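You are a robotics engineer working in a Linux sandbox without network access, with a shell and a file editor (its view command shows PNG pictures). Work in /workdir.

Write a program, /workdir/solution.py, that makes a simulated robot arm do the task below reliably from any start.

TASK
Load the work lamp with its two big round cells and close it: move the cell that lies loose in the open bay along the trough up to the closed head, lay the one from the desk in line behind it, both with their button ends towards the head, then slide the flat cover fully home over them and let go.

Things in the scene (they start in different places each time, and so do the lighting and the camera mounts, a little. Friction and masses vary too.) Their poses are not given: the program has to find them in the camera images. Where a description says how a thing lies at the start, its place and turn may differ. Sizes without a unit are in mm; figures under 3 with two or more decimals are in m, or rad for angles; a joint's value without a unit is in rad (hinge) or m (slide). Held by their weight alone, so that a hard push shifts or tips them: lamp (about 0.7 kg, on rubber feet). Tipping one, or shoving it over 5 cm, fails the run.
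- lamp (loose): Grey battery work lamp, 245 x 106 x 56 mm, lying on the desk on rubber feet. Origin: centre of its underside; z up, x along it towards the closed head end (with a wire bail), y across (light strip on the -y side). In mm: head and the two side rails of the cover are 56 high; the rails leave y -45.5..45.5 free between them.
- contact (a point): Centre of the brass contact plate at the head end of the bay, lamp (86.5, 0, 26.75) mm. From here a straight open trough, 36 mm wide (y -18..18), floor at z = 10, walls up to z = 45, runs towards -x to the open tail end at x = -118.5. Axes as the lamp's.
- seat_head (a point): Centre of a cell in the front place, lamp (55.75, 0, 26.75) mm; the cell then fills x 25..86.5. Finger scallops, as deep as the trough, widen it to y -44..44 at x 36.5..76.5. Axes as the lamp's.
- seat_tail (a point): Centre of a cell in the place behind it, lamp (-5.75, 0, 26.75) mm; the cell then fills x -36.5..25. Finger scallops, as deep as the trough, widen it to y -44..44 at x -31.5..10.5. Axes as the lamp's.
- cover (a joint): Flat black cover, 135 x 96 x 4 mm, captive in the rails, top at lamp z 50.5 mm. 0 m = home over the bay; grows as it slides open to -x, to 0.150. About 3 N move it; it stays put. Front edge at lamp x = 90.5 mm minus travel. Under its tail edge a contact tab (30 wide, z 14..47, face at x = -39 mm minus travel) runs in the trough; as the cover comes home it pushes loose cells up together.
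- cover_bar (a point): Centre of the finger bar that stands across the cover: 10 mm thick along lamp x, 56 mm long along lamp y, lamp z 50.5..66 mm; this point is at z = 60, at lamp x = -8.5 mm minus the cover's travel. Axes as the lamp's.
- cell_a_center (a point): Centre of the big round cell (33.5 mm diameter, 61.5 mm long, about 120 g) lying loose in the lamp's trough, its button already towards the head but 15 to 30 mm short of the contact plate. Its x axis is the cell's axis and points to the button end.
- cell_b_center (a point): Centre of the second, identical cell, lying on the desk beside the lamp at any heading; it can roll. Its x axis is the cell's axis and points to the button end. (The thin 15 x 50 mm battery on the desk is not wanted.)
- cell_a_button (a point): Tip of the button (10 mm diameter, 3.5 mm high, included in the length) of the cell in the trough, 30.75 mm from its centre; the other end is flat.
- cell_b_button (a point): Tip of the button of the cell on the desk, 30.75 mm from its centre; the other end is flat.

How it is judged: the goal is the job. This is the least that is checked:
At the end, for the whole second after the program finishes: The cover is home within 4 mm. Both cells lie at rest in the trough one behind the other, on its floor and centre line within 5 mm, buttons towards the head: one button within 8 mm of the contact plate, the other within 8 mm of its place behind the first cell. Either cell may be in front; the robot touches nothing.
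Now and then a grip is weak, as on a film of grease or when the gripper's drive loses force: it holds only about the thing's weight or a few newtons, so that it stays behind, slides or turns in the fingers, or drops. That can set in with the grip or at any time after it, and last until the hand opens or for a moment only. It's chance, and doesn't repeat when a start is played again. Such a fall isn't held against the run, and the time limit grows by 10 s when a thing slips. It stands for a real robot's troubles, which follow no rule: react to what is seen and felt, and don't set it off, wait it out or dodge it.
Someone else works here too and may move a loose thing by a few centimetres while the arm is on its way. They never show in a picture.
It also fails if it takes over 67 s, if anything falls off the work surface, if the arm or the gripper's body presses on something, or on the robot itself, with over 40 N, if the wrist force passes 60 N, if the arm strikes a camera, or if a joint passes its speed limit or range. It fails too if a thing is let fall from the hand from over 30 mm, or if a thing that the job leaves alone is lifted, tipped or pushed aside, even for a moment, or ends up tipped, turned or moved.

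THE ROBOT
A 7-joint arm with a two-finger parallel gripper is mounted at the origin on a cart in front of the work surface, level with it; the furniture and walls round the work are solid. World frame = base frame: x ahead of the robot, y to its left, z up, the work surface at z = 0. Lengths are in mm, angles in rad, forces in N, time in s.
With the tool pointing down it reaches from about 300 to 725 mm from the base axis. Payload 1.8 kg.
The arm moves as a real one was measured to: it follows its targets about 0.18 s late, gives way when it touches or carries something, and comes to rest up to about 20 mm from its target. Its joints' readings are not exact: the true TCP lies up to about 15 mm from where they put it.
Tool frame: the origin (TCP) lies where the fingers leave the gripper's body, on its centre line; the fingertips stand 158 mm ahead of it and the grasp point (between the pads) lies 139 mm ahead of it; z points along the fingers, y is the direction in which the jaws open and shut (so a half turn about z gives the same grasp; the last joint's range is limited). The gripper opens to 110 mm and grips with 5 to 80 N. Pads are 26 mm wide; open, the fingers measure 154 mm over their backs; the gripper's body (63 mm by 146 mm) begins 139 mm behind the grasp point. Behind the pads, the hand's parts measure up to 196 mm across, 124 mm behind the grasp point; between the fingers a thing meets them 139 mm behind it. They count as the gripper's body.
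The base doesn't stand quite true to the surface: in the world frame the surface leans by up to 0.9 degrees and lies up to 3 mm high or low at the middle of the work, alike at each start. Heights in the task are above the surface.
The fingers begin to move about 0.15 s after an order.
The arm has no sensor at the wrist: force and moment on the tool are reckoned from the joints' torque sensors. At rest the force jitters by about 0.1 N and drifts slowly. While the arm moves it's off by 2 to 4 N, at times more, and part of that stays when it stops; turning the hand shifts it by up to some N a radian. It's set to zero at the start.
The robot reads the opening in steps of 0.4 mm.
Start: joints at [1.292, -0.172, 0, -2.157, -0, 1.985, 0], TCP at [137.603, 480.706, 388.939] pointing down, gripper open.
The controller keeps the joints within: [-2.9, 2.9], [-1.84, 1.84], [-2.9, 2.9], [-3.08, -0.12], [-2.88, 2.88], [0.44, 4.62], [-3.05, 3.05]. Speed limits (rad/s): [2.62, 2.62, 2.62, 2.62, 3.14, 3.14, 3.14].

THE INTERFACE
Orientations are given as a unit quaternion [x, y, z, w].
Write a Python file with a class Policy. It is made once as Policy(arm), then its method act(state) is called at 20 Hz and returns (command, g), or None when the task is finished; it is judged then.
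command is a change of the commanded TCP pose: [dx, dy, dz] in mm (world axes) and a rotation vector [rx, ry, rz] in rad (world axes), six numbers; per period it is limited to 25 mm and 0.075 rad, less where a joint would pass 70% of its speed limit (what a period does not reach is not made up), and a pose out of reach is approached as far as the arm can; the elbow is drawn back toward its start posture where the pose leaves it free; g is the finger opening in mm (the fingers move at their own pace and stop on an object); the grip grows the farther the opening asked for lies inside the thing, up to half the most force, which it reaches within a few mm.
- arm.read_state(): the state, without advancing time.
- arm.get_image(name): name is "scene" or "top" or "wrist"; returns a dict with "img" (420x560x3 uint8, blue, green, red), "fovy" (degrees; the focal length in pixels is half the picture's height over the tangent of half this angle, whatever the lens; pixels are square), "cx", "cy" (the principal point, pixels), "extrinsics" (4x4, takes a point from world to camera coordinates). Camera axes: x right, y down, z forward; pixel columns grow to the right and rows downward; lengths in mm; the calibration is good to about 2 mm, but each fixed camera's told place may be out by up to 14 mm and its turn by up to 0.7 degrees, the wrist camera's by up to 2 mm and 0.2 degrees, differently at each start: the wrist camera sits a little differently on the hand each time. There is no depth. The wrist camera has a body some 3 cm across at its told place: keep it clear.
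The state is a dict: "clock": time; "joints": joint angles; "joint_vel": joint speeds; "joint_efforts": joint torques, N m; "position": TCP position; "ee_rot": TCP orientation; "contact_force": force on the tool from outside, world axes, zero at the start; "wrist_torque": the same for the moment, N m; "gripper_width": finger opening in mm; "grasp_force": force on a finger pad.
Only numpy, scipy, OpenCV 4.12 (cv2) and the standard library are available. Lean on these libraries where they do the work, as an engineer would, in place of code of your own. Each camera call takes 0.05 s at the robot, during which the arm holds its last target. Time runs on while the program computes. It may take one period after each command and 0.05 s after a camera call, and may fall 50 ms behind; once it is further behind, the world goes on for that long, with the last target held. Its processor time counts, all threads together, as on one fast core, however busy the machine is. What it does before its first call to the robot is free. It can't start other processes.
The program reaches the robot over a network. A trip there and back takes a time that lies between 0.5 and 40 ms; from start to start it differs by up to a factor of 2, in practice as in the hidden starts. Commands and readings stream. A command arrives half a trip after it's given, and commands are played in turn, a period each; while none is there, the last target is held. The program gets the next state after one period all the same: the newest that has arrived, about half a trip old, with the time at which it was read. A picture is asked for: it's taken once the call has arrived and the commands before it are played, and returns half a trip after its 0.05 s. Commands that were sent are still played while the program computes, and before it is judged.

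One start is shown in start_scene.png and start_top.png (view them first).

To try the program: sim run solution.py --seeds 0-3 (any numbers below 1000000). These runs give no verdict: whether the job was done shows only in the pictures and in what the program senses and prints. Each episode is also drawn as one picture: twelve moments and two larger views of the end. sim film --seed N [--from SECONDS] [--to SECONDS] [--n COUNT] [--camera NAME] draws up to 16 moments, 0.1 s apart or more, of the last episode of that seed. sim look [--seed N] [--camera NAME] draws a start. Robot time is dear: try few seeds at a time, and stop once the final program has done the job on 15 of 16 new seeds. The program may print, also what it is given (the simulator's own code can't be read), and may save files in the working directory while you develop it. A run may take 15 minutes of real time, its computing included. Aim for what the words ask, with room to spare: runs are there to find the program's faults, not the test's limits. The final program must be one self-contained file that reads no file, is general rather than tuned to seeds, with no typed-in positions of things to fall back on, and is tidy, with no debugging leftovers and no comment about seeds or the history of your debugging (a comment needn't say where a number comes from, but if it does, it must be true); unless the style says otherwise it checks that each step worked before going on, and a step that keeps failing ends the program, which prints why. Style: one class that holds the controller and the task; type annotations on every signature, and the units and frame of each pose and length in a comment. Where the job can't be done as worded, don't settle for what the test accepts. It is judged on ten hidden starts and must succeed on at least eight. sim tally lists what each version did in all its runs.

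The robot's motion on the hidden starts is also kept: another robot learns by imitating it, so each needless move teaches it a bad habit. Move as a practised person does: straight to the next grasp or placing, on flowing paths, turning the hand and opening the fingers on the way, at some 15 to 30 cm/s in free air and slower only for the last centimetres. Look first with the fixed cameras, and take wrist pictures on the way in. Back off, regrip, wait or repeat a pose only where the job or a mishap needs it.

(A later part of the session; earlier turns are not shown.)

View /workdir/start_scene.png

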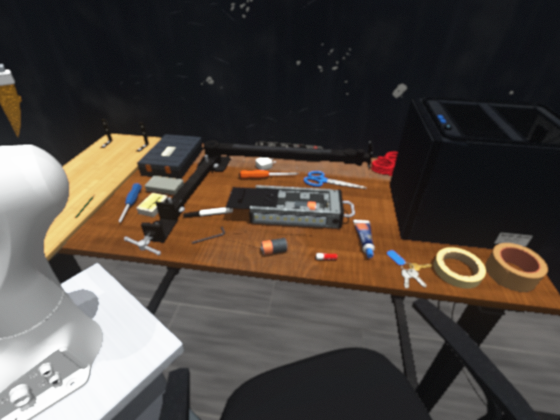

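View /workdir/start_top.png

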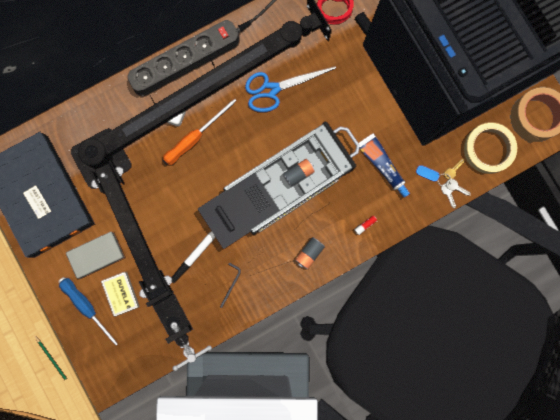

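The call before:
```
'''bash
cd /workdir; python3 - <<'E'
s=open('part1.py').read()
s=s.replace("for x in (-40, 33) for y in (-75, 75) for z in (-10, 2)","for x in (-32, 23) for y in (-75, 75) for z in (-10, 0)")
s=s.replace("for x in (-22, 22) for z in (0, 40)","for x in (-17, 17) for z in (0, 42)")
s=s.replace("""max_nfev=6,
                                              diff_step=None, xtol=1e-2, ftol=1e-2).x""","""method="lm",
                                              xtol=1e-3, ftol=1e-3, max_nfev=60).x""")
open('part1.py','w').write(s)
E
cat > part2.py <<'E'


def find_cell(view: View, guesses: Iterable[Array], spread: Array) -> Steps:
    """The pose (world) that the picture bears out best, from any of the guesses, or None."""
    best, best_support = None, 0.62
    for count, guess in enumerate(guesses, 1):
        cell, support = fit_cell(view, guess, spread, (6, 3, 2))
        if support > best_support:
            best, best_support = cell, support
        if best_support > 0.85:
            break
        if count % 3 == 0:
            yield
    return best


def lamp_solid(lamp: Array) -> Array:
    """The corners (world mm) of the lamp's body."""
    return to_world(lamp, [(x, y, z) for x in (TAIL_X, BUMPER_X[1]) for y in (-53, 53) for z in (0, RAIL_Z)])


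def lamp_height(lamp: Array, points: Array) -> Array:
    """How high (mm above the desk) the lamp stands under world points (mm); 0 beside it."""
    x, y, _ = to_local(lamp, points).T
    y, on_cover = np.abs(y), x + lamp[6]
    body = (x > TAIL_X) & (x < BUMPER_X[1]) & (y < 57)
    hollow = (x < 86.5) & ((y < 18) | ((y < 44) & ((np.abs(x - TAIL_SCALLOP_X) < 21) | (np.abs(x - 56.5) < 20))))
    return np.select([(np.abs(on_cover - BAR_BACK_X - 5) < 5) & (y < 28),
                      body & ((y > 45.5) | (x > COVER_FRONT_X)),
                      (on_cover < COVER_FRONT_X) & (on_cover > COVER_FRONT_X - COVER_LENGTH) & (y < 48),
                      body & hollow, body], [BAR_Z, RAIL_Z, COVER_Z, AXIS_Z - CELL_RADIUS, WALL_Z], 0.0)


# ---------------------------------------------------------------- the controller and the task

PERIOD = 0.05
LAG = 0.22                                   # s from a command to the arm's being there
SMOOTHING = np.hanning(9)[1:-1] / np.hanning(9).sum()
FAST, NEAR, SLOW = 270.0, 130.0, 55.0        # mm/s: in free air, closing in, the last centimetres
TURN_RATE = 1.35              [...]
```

View /workdir/m.png

```text
seed 0: ran (18.06 s, 0.12 s of it while the program computed)
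  peaks (forces smoothed over 0.04 s; joint_speed as a share of its limit): {'wrist_N': 9.69, 'joint_speed': 0.5}
  printed:
    Stopped: dev.
    LOG 089332 survey@0.1 seat_front_cell@0.4 pick_cell@6.6 lay_cell@10.6 front 57.1 travel 144.2
seed 0 drawn, picture: /workdir/pics/film_14_0.png
1 run
 0.07 survey/see_loose_cell      [-559.  -352.6  225.8]  151.4 e [ 0. -0. -0.] tr [ 0. -0. -0.] F [ 0.1  0.1 -0. ] w 110.4 0
 0.43 seat_front_cell/close_in   [-559.  -352.6  225.8]  151.4 e [-0. -0.  0.] tr [ 0. -0. -0.] F [ 0.3 -0.1  0. ] w 110.4 0
 0.58 seat_front_cell/close_in   [-558.9 -352.6  225.7]  151.4 e [ 0.3  0.2 -0. ] tr [ 0.1  0.  -0. ] F [ 0.1 -0.2 -0.2] w 110.4 0
 0.73 seat_front_cell/close_in   [-555.8 -349.6  223.8]  149.8 e [7.4 3.8 0.1] tr [0.5 0.3 0. ] F [-2.6 -0.  -1.3] w 110.4 0
 0.88 seat_front_cell/close_in   [-536.7 -334.3  218.2]  142.6 e [18.2  7.7  0.5] tr [1.4 0.7 0. ] F [-1.  -1.6 -0.2] w 110.4 0
 1.03 seat_front_cell/close_in   [-501.8 -308.4  212.2]  132.5 e [16.9  3.5  0.7] tr [2.5 1.  0.1] F [-0.2  1.7 -0.2] w 110.4 0
 1.18 seat_front_cell/close_in   [-462.7 -282.9  207.2]  121.7 e [11.5 -0.3 -0.2] tr [3.3 1.  0.1] F [ 0.6  3.3 -0.8] w 110.4 0
 1.33 seat_front_cell/close_in   [-425.8 -261.8  202.3]  110.9 e [ 8.3  0.3 -1.1] tr [3.8 1.  0. ] F [ 3.1  2.9 -0.3] w 110.4 0
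 1.48 seat_front_cell/close_in   [-390.8 -242.1  196.8]  100.1 e [ 7.1  2.3 -1.5] tr [ 4.2  1.1 -0.1] F [ 4.6  3.  -1.5] w 110.4 0
 1.63 seat_front_cell/close_in   [-356.3 -221.7  190.9]   89.4 e [ 6.3  3.5 -1.4] tr [ 4.6  1.3 -0.1] F [ 6.5  4.7 -0.5] w 110.4 0
 1.78 seat_front_cell/close_in   [-321.3 -201.5  186. ]   78.9 e [ 5.   5.1 -2.3] tr [ 5.   1.6 -0.2] F [6.9 3.8 0.6] w 110.4 0
 1.93 seat_front_cell/close_in   [-286.4 -182.1  182.4]   68.5 e [ 3.9  7.3 -4.3] tr [ 5.2  2.  -0.5] F [8.1 4.2 0.1] w 110.4 0
 2.08 seat_front_cell/close_in   [-252.2 -163.8  175.7]   58.3 e [ 3.4 10.7 -3.1] tr [ 5.4  2.6 -0.7] F [ 9.7  2.6 -1. ] w 110.4 0
 2.23 seat_front_cell/close_in   [-217.8 -145.5  168.5]   48.4 e [ 2.7 14.1 -1.4] tr [ 5.6  3.4 -0.8] F [10.3  0.9 -1.1] w 110.4 0
 2.38 seat_front_cell/close_in   [-182.9 -124.5  163.4]   38.8 e [ 1.6 14.8 -1.6] tr [ 5.7  4.3 -0.9] F [10.8  0.9 -1.6] w 110.4 0
 2.53 seat_front_cell/close_in   [-147.6 -102.6  159.1]   29.4 e [ 0.1 14.7 -2.3] tr [ 5.8  5.3 -1. ] F [12.5 -0.5  0.4] w 110.4 0
 2.68 seat_front_cell/close_in   [-114.5  -81.1  154.5]   20.3 e [ 0.8 14.9 -2.6] tr [ 5.8  6.3 -1.2] F [14.  -1.3 -1.4] w 110.4 0
 2.83 seat_front_cell/close_in   [-81.6 -58.6 149.7]   11.6 e [ 1.8 14.2 -2.5] tr [ 5.9  7.3 -1.4] F [13.9 -1.5 -0.8] w 110.4 0
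 3.08 seat_front_cell/close_in   [-34.7 -19.6 135.1]    1.4 e [ 0.2 10.9 -8.3] tr [ 6.   9.1 -2.4] F [16.  -0.4 -1.2] w 110.4 0
 3.23 seat_front_cell/close_in   [-19.5  -9.3 121.7]   -0.9 e [-5.7  6.8 -7.8] tr [ 5.2 11.1 -4.6] F [14.9 -3.6  2.2] w 110.0 0
 3.47 seat_front_cell/close_in   [-6.3  4.3 80.9]   -3.4 e [-7.2 -1.3 -3.4] tr [ 4.1 11.4 -5.9] F [12.4 -4.5  0.3] w 23.4 0
 3.62 seat_front_cell/close_in   [-3.   3.7 61.1]   -3.4 e [-8.3 -2.1  7.4] tr [ 1.1 10.7 -4.5] F [15.9 -4.2 -3.3] w 1.1 0
 3.77 seat_front_cell/close_in   [-4.3  5.5 55.6]   -2.1 e [-6.1 -4.7  9.7] tr [-1.6  9.3 -0.7] F [14.5 -3.9 -1.8] w 0.4 0
 4.01 seat_front_cell/close_in   [-5.3  8.5 59.6]   -0.6 e [-3.8 -8.8  5.5] tr [-3.2  6.1  1.8] F [13.7 -4.  -0.7] w 0.4 0
 4.16 seat_front_cell/close_in   [-6.6  8.5 62.4]   -0.5 e [-2.7 -8.8  2.6] tr [-4.4  2.5  3.2] F [13.3 -2.7 -0.6] w 0.4 0
 4.41 seat_front_cell/close_in   [-11.4   2.9  63.3]   -0.4 e [ 1.4 -3.   1. ] tr [-4.4  0.6  3.8] F [14.3 -3.9 -3.1] w 0.4 0
 4.56 seat_front_cell/close_in   [-12.7   1.3  63.7]   -0.4 e [ 2.7 -1.5  0.7] tr [-3.5 -0.1  4.1] F [14.9 -3.  -1.3] w 0.4 0
 4.71 seat_front_cell/lower      [-11.9   1.4  63.8]   -0.1 e [ 2.  -1.5  0.8] tr [-2.6 -0.7  4.3] F [14.4 -3.2 -0.6] w 0.4 0
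 4.95 seat_front_cell/lower      [-10.1   1.3  64.3]    0.3 e [ 0.1 -1.2 -0.2] tr [-2.4 -1.1  4.5] F [14.2 -3.4 -1.8] w 0.4 0
 5.10 seat_front_cell/lower      [-10.2   1.1  63.1]    0.4 e [ 0.2 -1.1 -2.2] tr [-2.4 -1.5  4. ] F [14.5 -3.7 -0.6] w 0.4 0
 5.25 seat_front_cell/lower      [-11.3  -0.6  57.4]    0.4 e [ 1.3  0.7 -8.5] tr [-2.1 -1.6  2.1] F [15.4 -4.   0.1] w 0.4 0
 5.40 seat_front_cell/lower      [-12.2  -3.6  46.7]    0.4 e [ 2.2  3.6 -9.5] tr [-1.5 -0.7 -1.1] F [14.3 -3.  -0.5] w 0.4 0
 5.55 seat_front_cell/lower      [-11.9  -4.8  33.4]    0.5 e [ 1.9  4.8 -4.1] tr [-0.7  1.  -3.3] F [14.  -2.5 -0.5] w 0.4 0
 5.70 seat_front_cell/push       [-11.2  -5.2  22.7]    0.5 e [1.2 5.2 4.1] tr [-0.2  3.  -2.8] F [15.5 -3.  -2.1] w 0.4 0
 5.85 seat_front_cell/push       [-10.9  -5.6  19.3]    0.5 e [0.9 5.6 7.5] tr [ 0.2  5.1 -0.1] F [13.6 -2.9 -1.5] w 0.4 0
 6.00 seat_front_cell/push       [-9.1 -1.6 22.2]    0.3 e [1.6 1.6 4.5] tr [0.6 6.3 2.1] F [13.3 -2.6 -1.4] w 0.4 0
 6.15 seat_front_cell/push       [-3.3  3.  26.3]    0.0 e [ 2.8 -3.   0.5] tr [1.5 5.8 2.7] F [12.9 -2.2 -1.2] w 0.4 0
 6.30 seat_front_cell/push       [ 5.   4.  28.3]   -0.6 e [ 0.9 -4.  -1.5] tr [2.1 4.3 2.3] F [13.1 -2.6 -1.3] w 0.4 0
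 6.45 seat_front_cell/push       [12.4  2.6 28.3]   -1.1 e [-1.  -2.6 -1.5] tr [2.  3.1 1.7] F [13.6 -2.9 -0.1] w 0.4 0
 6.69 pick_cell/wait             [15.9  1.6 28.4]   -1.0 e [-1.2 -1.3 -0.7] tr [1.5 2.5 1.3] F [13.2 -3.1 -0.4] w 0.4 0
 6.84 pick_cell/wait             [15.9  1.5 27.7]   -0.8 e [-1.7 -1.2  0.9] tr [0.9 2.  1.5] F [13.3 -3.9 -1.4] w 0.4 0
 6.99 pick_cell/wait             [13.4  1.9 29.6]   -0.4 e [-3.7 -1.8  7.6] tr [0.1 1.7 2.7] F [13.8 -4.4 -1.9] w 0.4 0
 7.14 pick_cell/wait             [ 8.5  4.6 38.9]    0.2 e [-2.9 -4.5 16. ] tr [-0.7  0.9  5.8] F [12.8 -3.3 -1.5] w 0.4 0
 7.29 pick_cell/close_in         [ 6.9  6.4 58.9]    0.7 e [ 1.3 -6.8 13.8] tr [-0.7 -0.6  9.5] F [15.3 -3.1 -1.9] w 0.4 0
 7.44 pick_cell/close_in         [11.1  4.4 80.5]    4.6 e [  2.3 -11.5   0.7] tr [-0.4 -1.8 10.3] F [15.  -1.6 -1.4] w 0.4 0
 7.59 pick_cell/close_in         [19.  -3.  90.9]   13.9 e [ -1.4 -16.5  -9.5] tr [-0.4 -3.2  9.6] F [13.2  0.4 -0.6] w 29.5 0
 7.74 pick_cell/close_in         [ 24.8 -20.5  88.4]   25.2 e [ -3.1 -11.8  -7.4] tr [-0.7 -4.5  8.8] F [12.5  1.3 -0.8] w 56.7 0
 7.89 pick_cell/close_in         [ 27.4 -38.6  84. ]   37.1 e [-1.8 -6.7 -3.3] tr [-0.9 -5.2  8.4] F [12.2  2.2 -1.3] w 57.8 0
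 8.04 pick_cell/close_in         [ 29.8 -52.2  82.2]   49.0 e [-0.1 -5.8 -1.9] tr [-1.  -5.8  8.2] F [10.1  4.9 -0.8] w 57.8 0
 8.19 pick_cell/close_in         [ 32.9 -65.4  82.2]   61.0 e [ 0.8 -5.6 -2.2] tr [-0.9 -6.3  8. ] F [10.4  3.9 -0.9] w 57.8 0
 8.44 pick_cell/close_in         [ 38.  -86.3  81.8]   80.8 e [ 1.  -4.1 -3.1] tr [-0.6 -6.9  7.7] F [ 7.2  4.  -0.8] w 57.8 0
 8.59 pick_cell/close_in         [ 39.8 -95.9  82. ]   87.4 e [ 1.8 -2.8 -3.6] tr [-0.2 -7.8  6.8] F [ 6.3  4.4 -1.7] w 57.8 0
 8.74 pick_cell/close_in         [  40.9 -104.4   80.7]   98.0 e [ 3.4 -3.1 -2.7] tr [ 0.1 -8.   6.5] F [ 3.8  5.2 -1. ] w 57.8 0
 8.98 pick_cell/close_in         [  47.5 -125.1   79.2]  112.6 e [ 7.  -3.3 -2.3] tr [ 1.7 -8.9  6.1] F [ 3.9  2.5 -0. ] w 57.8 0
 9.13 pick_cell/close_in         [  53.9 -133.    77.9]  118.4 e [ 4.1  0.4 -5.5] tr [ 3.1 -9.   5. ] F [1.4 2.7 0.5] w 57.8 0
 9.38 pick_cell/lower            [  58.6 -143.1   62.1]  120.9 e [ -0.3   8.4 -11.8] tr [ 3.1 -7.1  1.5] F [ 1.6  3.5 -1.3] w 57.8 0
 9.53 pick_cell/lower            [  58.  -145.2   52.8]  121.0 e [ 0.3 10.6 -5.4] tr [ 3.2 -3.1 -1.4] F [ 2.7  2.8 -1. ] w 57.8 0
 9.68 pick_cell/lower            [  58.5 -142.9   44.2]  121.1 e [-0.1  8.3 -1.6] tr [ 3.2  0.  -2.3] F [4.  1.3 0.8] w 57.8 0
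 9.92 pick_cell/lower            [  58.2 -140.9   27.7]  120.7 e [ 0.5  5.7 -4. ] tr [ 3.3  2.1 -3.6] F [2.9 2.6 2.2] w 57.8 0
10.07 pick_cell/lower            [  58.5 -140.1   19.1]  120.2 e [ 0.2  4.8 -1.2] tr [ 3.4  3.8 -4.2] F [1.9 2.5 0.3] w 57.8 0
10.22 pick_cell/lower            [  58.9 -139.     8.9]  119.7 e [-0.3  3.7 -0.3] tr [ 3.4  5.2 -4.5] F [ 3.2  2.6 -1. ] w 57.8 0
10.37 pick_cell/wait             [  58.3 -138.5    0.7]  119.3 e [-0.1  3.3  3.5] tr [ 3.3  6.6 -3.7] F [2.8 1.2 3.4] w 57.8 2
10.52 pick_cell/wait             [  59.2 -136.1    1.3]  119.0 e [-1.   1.   2.5] tr [ 3.   7.3 -2.5] F [ 1.3  2.4 -0.7] w 46.5 0
10.67 lay_cell/close_in          [  58.9 -134.4    1.7]  119.0 e [-0.8 -0.8  2. ] tr [ 2.6  7.1 -1.7] F [2.2 2.4 0.9] w 30.6 40
10.82 lay_cell/close_in          [  58.7 -134.1    1.7]  119.0 e [-0.6 -1.1  2.2] tr [ 2.3  6.7 -0.9] F [ 2.2  2.4 -0.1] w 30.6 40
10.97 lay_cell/close_in          [  58.8 -133.2    2.2]  118.9 e [-0.7 -2.   7.7] tr [2.2 6.3 0.5] F [ 1.8  2.7 -2.2] w 30.6 40
11.12 lay_cell/close_in          [  59.7 -129.8    7.9]  118.9 e [-1.6 -5.5 19.3] tr [1.8 5.3 4.1] F [ 2.8  1.2 -4.8] w 30.6 40
11.27 lay_cell/close_in          [  60.  -127.2   25. ]  117.5 e [-2.5 -6.8 19.8] tr [1.4 4.  8.1] F [ 2.2  0.8 -3.1] w 30.6 40
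11.42 lay_cell/close_in          [  58.3 -122.6   47.4]  110.8 e [-4.  -5.3  8.4] tr [1.1 3.4 9.5] F [ 4.1  3.4 -2.5] w 30.6 40
11.57 lay_cell/close_in          [  53.4 -116.1   63.8]  100.2 e [-3.3 -3.5  0.2] tr [0.7 3.  9.7] F [ 4.4  4.  -3. ] w 30.6 40
11.72 lay_cell/close_in          [  47.9 -109.3   72.4]   88.6 e [-2.1 -2.1 -0.4] tr [0.5 2.8 9.6] F [ 6.9  6.  -2.3] w 30.6 40
11.87 lay_cell/close_in          [  42.5 -102.3   79.5]   76.7 e [-1.4  0.2 -0.3] tr [0.4 2.7 9.6] F [ 7.2  3.3 -4.5] w 30.6 40
12.02 lay_cell/close_in          [ 36.2 -92.5  87. ]   64.8 e [-2.3  4.2 -4.8] tr [0.2 3.  9.4] F [11.9  1.5 -2.9] w 30.6 40
12.17 lay_cell/close_in          [ 27.8 -78.1  91.2]   52.9 e [-2.4  6.3 -8. ] tr [-0.   3.5  8.7] F [10.9  1.4 -3.5] w 30.6 40
12.41 lay_cell/close_in          [ 13.4 -51.9  90.3]   35.5 e [-1.7  6.7 -5.8] tr [-0.3  4.4  7.9] F [12.1  1.2 -3.7] w 30.6 40
12.56 lay_cell/close_in          [ 10.8 -41.8  86.4]   27.9 e [-1.   3.8 -3. ] tr [-0.5  5.4  7.1] F [12.7 -0.5 -2.9] w 30.6 40
12.81 lay_cell/close_in          [ -2.4 -17.   87.6]    9.6 e [-1.9  5.1 -2.8] tr [-0.7  6.   6.8] F [13.6 -0.8 -2.3] w 30.6 40
12.96 lay_cell/close_in          [-9.3 -6.8 86.4]    4.4 e [ 0.5  1.3 -4.5] tr [-0.9  6.9  5.5] F [15.5 -2.4 -1.6] w 30.6 40
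13.11 lay_cell/close_in          [-12.4  -0.5  80.9]   -0.6 e [ 1.  -1.3 -7.7] tr [-0.7  6.7  4. ] F [13.8 -2.5 -0.7] w 30.6 40
13.35 lay_cell/close_in          [-12.8  -5.   57. ]   -2.1 e [ 0.7  4.9 -3.5] tr [-0.2  8.1  1.6] F [14.3 -5.  -1.8] w 30.6 40
13.50 lay_cell/close_in          [-11.4  -2.1  49. ]   -2.2 e [-0.7  2.3  3.7] tr [-0.3  9.6  2.3] F [12.9 -4.8 -1.9] w 30.6 40
13.74 lay_cell/close_in          [-10.2   4.1  48.4]   -2.1 e [-2.6 -3.8  5.5] tr [-1.1  8.8  4.4] F [15.4 -3.  -2.6] w 30.6 40
13.89 lay_cell/close_in          [-9.6  4.6 49.3]   -1.7 e [-2.8 -4.1  5.3] tr [-2.2  7.2  6.5] F [13.7 -3.3 -2.2] w 30.6 40
14.14 lay_cell/close_in          [-9.5  6.1 52.7]   -0.6 e [-3.5 -5.7  1.6] tr [-3.4  5.3  7.9] F [13.2 -3.7 -2.5] w 30.6 40
14.29 lay_cell/close_in          [-9.6  6.8 53.7]   -0.3 e [-3.5 -6.6 -0.5] tr [-4.8  2.8  7.9] F [13.8 -3.9 -2.1] w 30.6 40
14.44 lay_cell/close_in          [-10.5   5.6  53.5]   -0.2 e [-2.7 -5.4 -0.3] tr [-6.   0.5  7.7] F [15.  -3.4 -2.2] w 30.6 40
14.68 lay_cell/close_in          [-12.6   1.7  52.5]   -0.2 e [-1.2 -1.1  1.8] tr [-6.5 -0.2  8.4] F [14.6 -3.2 -3.4] w 30.6 40
14.83 lay_cell/lower             [-13.1   1.2  53.3]   -0.2 e [-0.7 -0.5  1.1] tr [-6.9 -0.4  8.9] F [15.2 -3.1 -2.9] w 30.6 40
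15.07 lay_cell/lower             [-13.8   0.9  54.7]   -0.1 e [-0.2 -0.4 -2.3] tr [-7.1 -0.7  8.7] F [15.2 -3.4 -2.2] w 30.6 40
15.22 lay_cell/lower             [-14.2  -0.4  53.3]   -0.0 e [ 0.2  1.1 -6.4] tr [-7.  -0.4  6.7] F [15.2 -3.7 -1.2] w 30.6 40
15.38 lay_cell/lower             [-14.6  -1.9  47.5]   -0.0 e [ 0.6  2.5 -9.5] tr [-6.9  0.1  4.3] F [15.8 -3.8 -1.9] w 30.6 40
15.53 lay_cell/lower             [-15.1  -3.2  35.7]    0.0 e [ 0.9  3.8 -9.4] tr [-6.6  1.4  1.1] F [15.5 -1.9 -0.6] w 30.6 40
15.68 lay_cell/lower             [-15.1  -0.3  24.2]    0.0 e [ 0.9  0.9 -5.6] tr [-6.3  1.8 -1.7] F [14.   0.1 -2.2] w 30.6 40
15.82 lay_cell/wait              [-15.2  -0.5  13.3]   -0.0 e [1.1 1.1 2.6] tr [-5.9  2.2 -1.7] F [14.  -1.4 -2.6] w 30.6 40
15.97 lay_cell/wait              [-15.2  -0.4  10. ]   -0.0 e [1.1 0.9 5.9] tr [-5.5  2.6  0.4] F [12.  -3.1 -1.1] w 31.0 18
16.12 lay_cell/wait              [-15.    0.7  10.8]   -0.0 e [ 0.9 -0.2  5.1] tr [-5.1  2.8  2.5] F [12.4 -4.2 -0.8] w 42.3 0
16.27 lay_cell/wait              [-14.5   3.3  12.7]   -0.0 e [ 0.3 -2.7  3.3] tr [-4.9  2.   4. ] F [13.3 -3.5 -0.1] w 43.1 0
16.43 lay_cell/wait              [-14.4   3.8  15.4]   -0.0 e [ 0.2 -3.3  6.7] tr [-4.8  1.1  5.4] F [13.6 -4.2 -2.1] w 43.1 0
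16.57 lay_cell/photograph        [-14.3   4.   25.8]   -0.0 e [ 0.2 -3.5 13.5] tr [-4.8  0.3  8.1] F [14.6 -2.4 -2.3] w 43.1 0
 0.07  L[603.9  12.    0.4 145.3][-77.3   0.    0. ] 0.97 C[41.  -0.7 26.7][-1.  0.] 0.84 C[41.1 -0.8 26.6][-1.  0.] 0.84 c0.00 C[  58.5 -136.7   16.8][119.   0.] 0.92
 2.88  L[601.    4.3   4.6 143.6][-77.4  -1.4  -0.1] 0.96 C[41.5  0.3 26.1][ 0. -1.] 0.73 C[41.2  0.3 26.1][1. 0.] 0.73
 3.33  L[600.    4.4   4.1 143.6][-76.9  -0.2  -0. ] 0.84 C[41.7  0.4 24.7][-0. -1.] 0.78 C[41.7  0.4 24.7][-0. -0.] 0.78
 3.77  L[599.9   5.3   3.8 143.6][-77.   -0.   -0.1] 0.76 C[41.8  0.1 24.2][ 0. -1.] 0.78 C[41.7  0.1 24.2][ 0. -1.] 0.78
 4.21  L[600.    5.3   4.2 143.6][-77.   -0.1  -0.1] 0.76 C[41.9  0.  24.2][-0. -1.] 0.76 C[41.8  0.  24.3][-0. -1.] 0.73
 4.71  L[599.8   5.2   3.7 143.6][-77.1  -0.   -0.1] 0.76 C[41.7  0.4 24.3][-0. -1.] 0.82 C[41.7  0.4 24.3][-0. -1.] 0.80
 6.50  L[599.3   5.9   2.9 143.6][-77.    0.1  -0.1] 0.76 C[57.1 -1.  25. ][-0. -0.] 0.83 C[57.1 -1.  25. ][-0. -0.] 0.83
 8.29  L[598.    1.5   1.8 144.2][-77.2  -1.5  -0.5] 0.76 C[  58.8 -134.3   16.5][119.  -0.] 0.58 c0.17 c0.10 C[  58.8 -134.3   16.3][119.  -0.] 0.67 C[  58.9 -134.3   16.4][119.  -0.] 0.58 c0.08
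 8.74  L[597.9   1.3   1.7 144.1][-77.2  -1.1  -0.5] 0.79 C[  58.8 -134.    15.6][119.  -0.] 0.90
 9.18  L[598.3   1.8   1.5 144.6][-77.   -0.   -0.1] 0.80 C[  58.8 -135.4   15.1][119.  -0.] 0.94
 9.68  L[597.9   2.5   0.9 144.7][-77.    0.1  -0.3] 0.28 L[588.2   0.4   1.3 144.5][-76.8  -0.1   0. ] 0.20 C[  58.1 -135.2   14.8][119.  -0.] 0.98
12.22  C[ 25.2 -68.6 102.5][46. -2.] 0.88 L[598.5   3.5   2.9 144.2][-76.9  -0.5  -0.1] 0.64 L[598.5   3.5   2.9 144.2][-76.9  -0.5  -0.1] 0.64
12.66  C[  6.3 -31.4  97.6][18. -1.] 0.79 c0.25 c0.12 c0.12 c0.00 L[599.5   4.3   3.5 144.2][-77.3  -0.4  -0.5] 0.70
13.11  C[-11.6  -1.1  87.8][-1. -3.] 0.75 c0.38 c0.08 c0.12 c0.00 L[600.1   4.9   3.8 144.2][-77.   -0.   -0.1] 0.76
13.55  C[-8.4  0.6 59. ][-2. -4.] 0.75 C[-13.1   1.4  58.8][-2. 12.] 0.58 c0.08 c0.12 c0.00 L[600.1   5.4   3.2 144.2][-77.   -0.1  -0.1] 0.76
13.99  C[-7.1  4.5 60.8][-1. -6.] 0.75 C[-11.7   5.1  60.7][-1. 10.] 0.54 c0.08 c0.12 c0.00 L[600.2   5.7   4.  144.2][-77.   -0.   -0.1] 0.76
14.44  C[-8.5  4.5 64.4][-0. -6.] 0.75 c0.12 c0.08 c0.12 c0.00 L[600.1   5.5   3.6 144.2][-77.   -0.1  -0.1] 0.76
14.93  C[-10.8   1.1  65.8][-0. -6.] 0.75 c0.12 c0.08 c0.12 c0.00 L[600.    5.5   3.3 144.2][-77.   -0.1  -0.1] 0.76
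16.57  L[599.9   5.9   2.9 144.2][-76.9  -0.1  -0.1] 0.77 c0.50 C[-12.4  -1.4  25.7][ 1. -0.] 0.53
cpu [0.025, 0.025, 0.025, 0.026, 0.027, 0.028, 0.099, 0.121]
```

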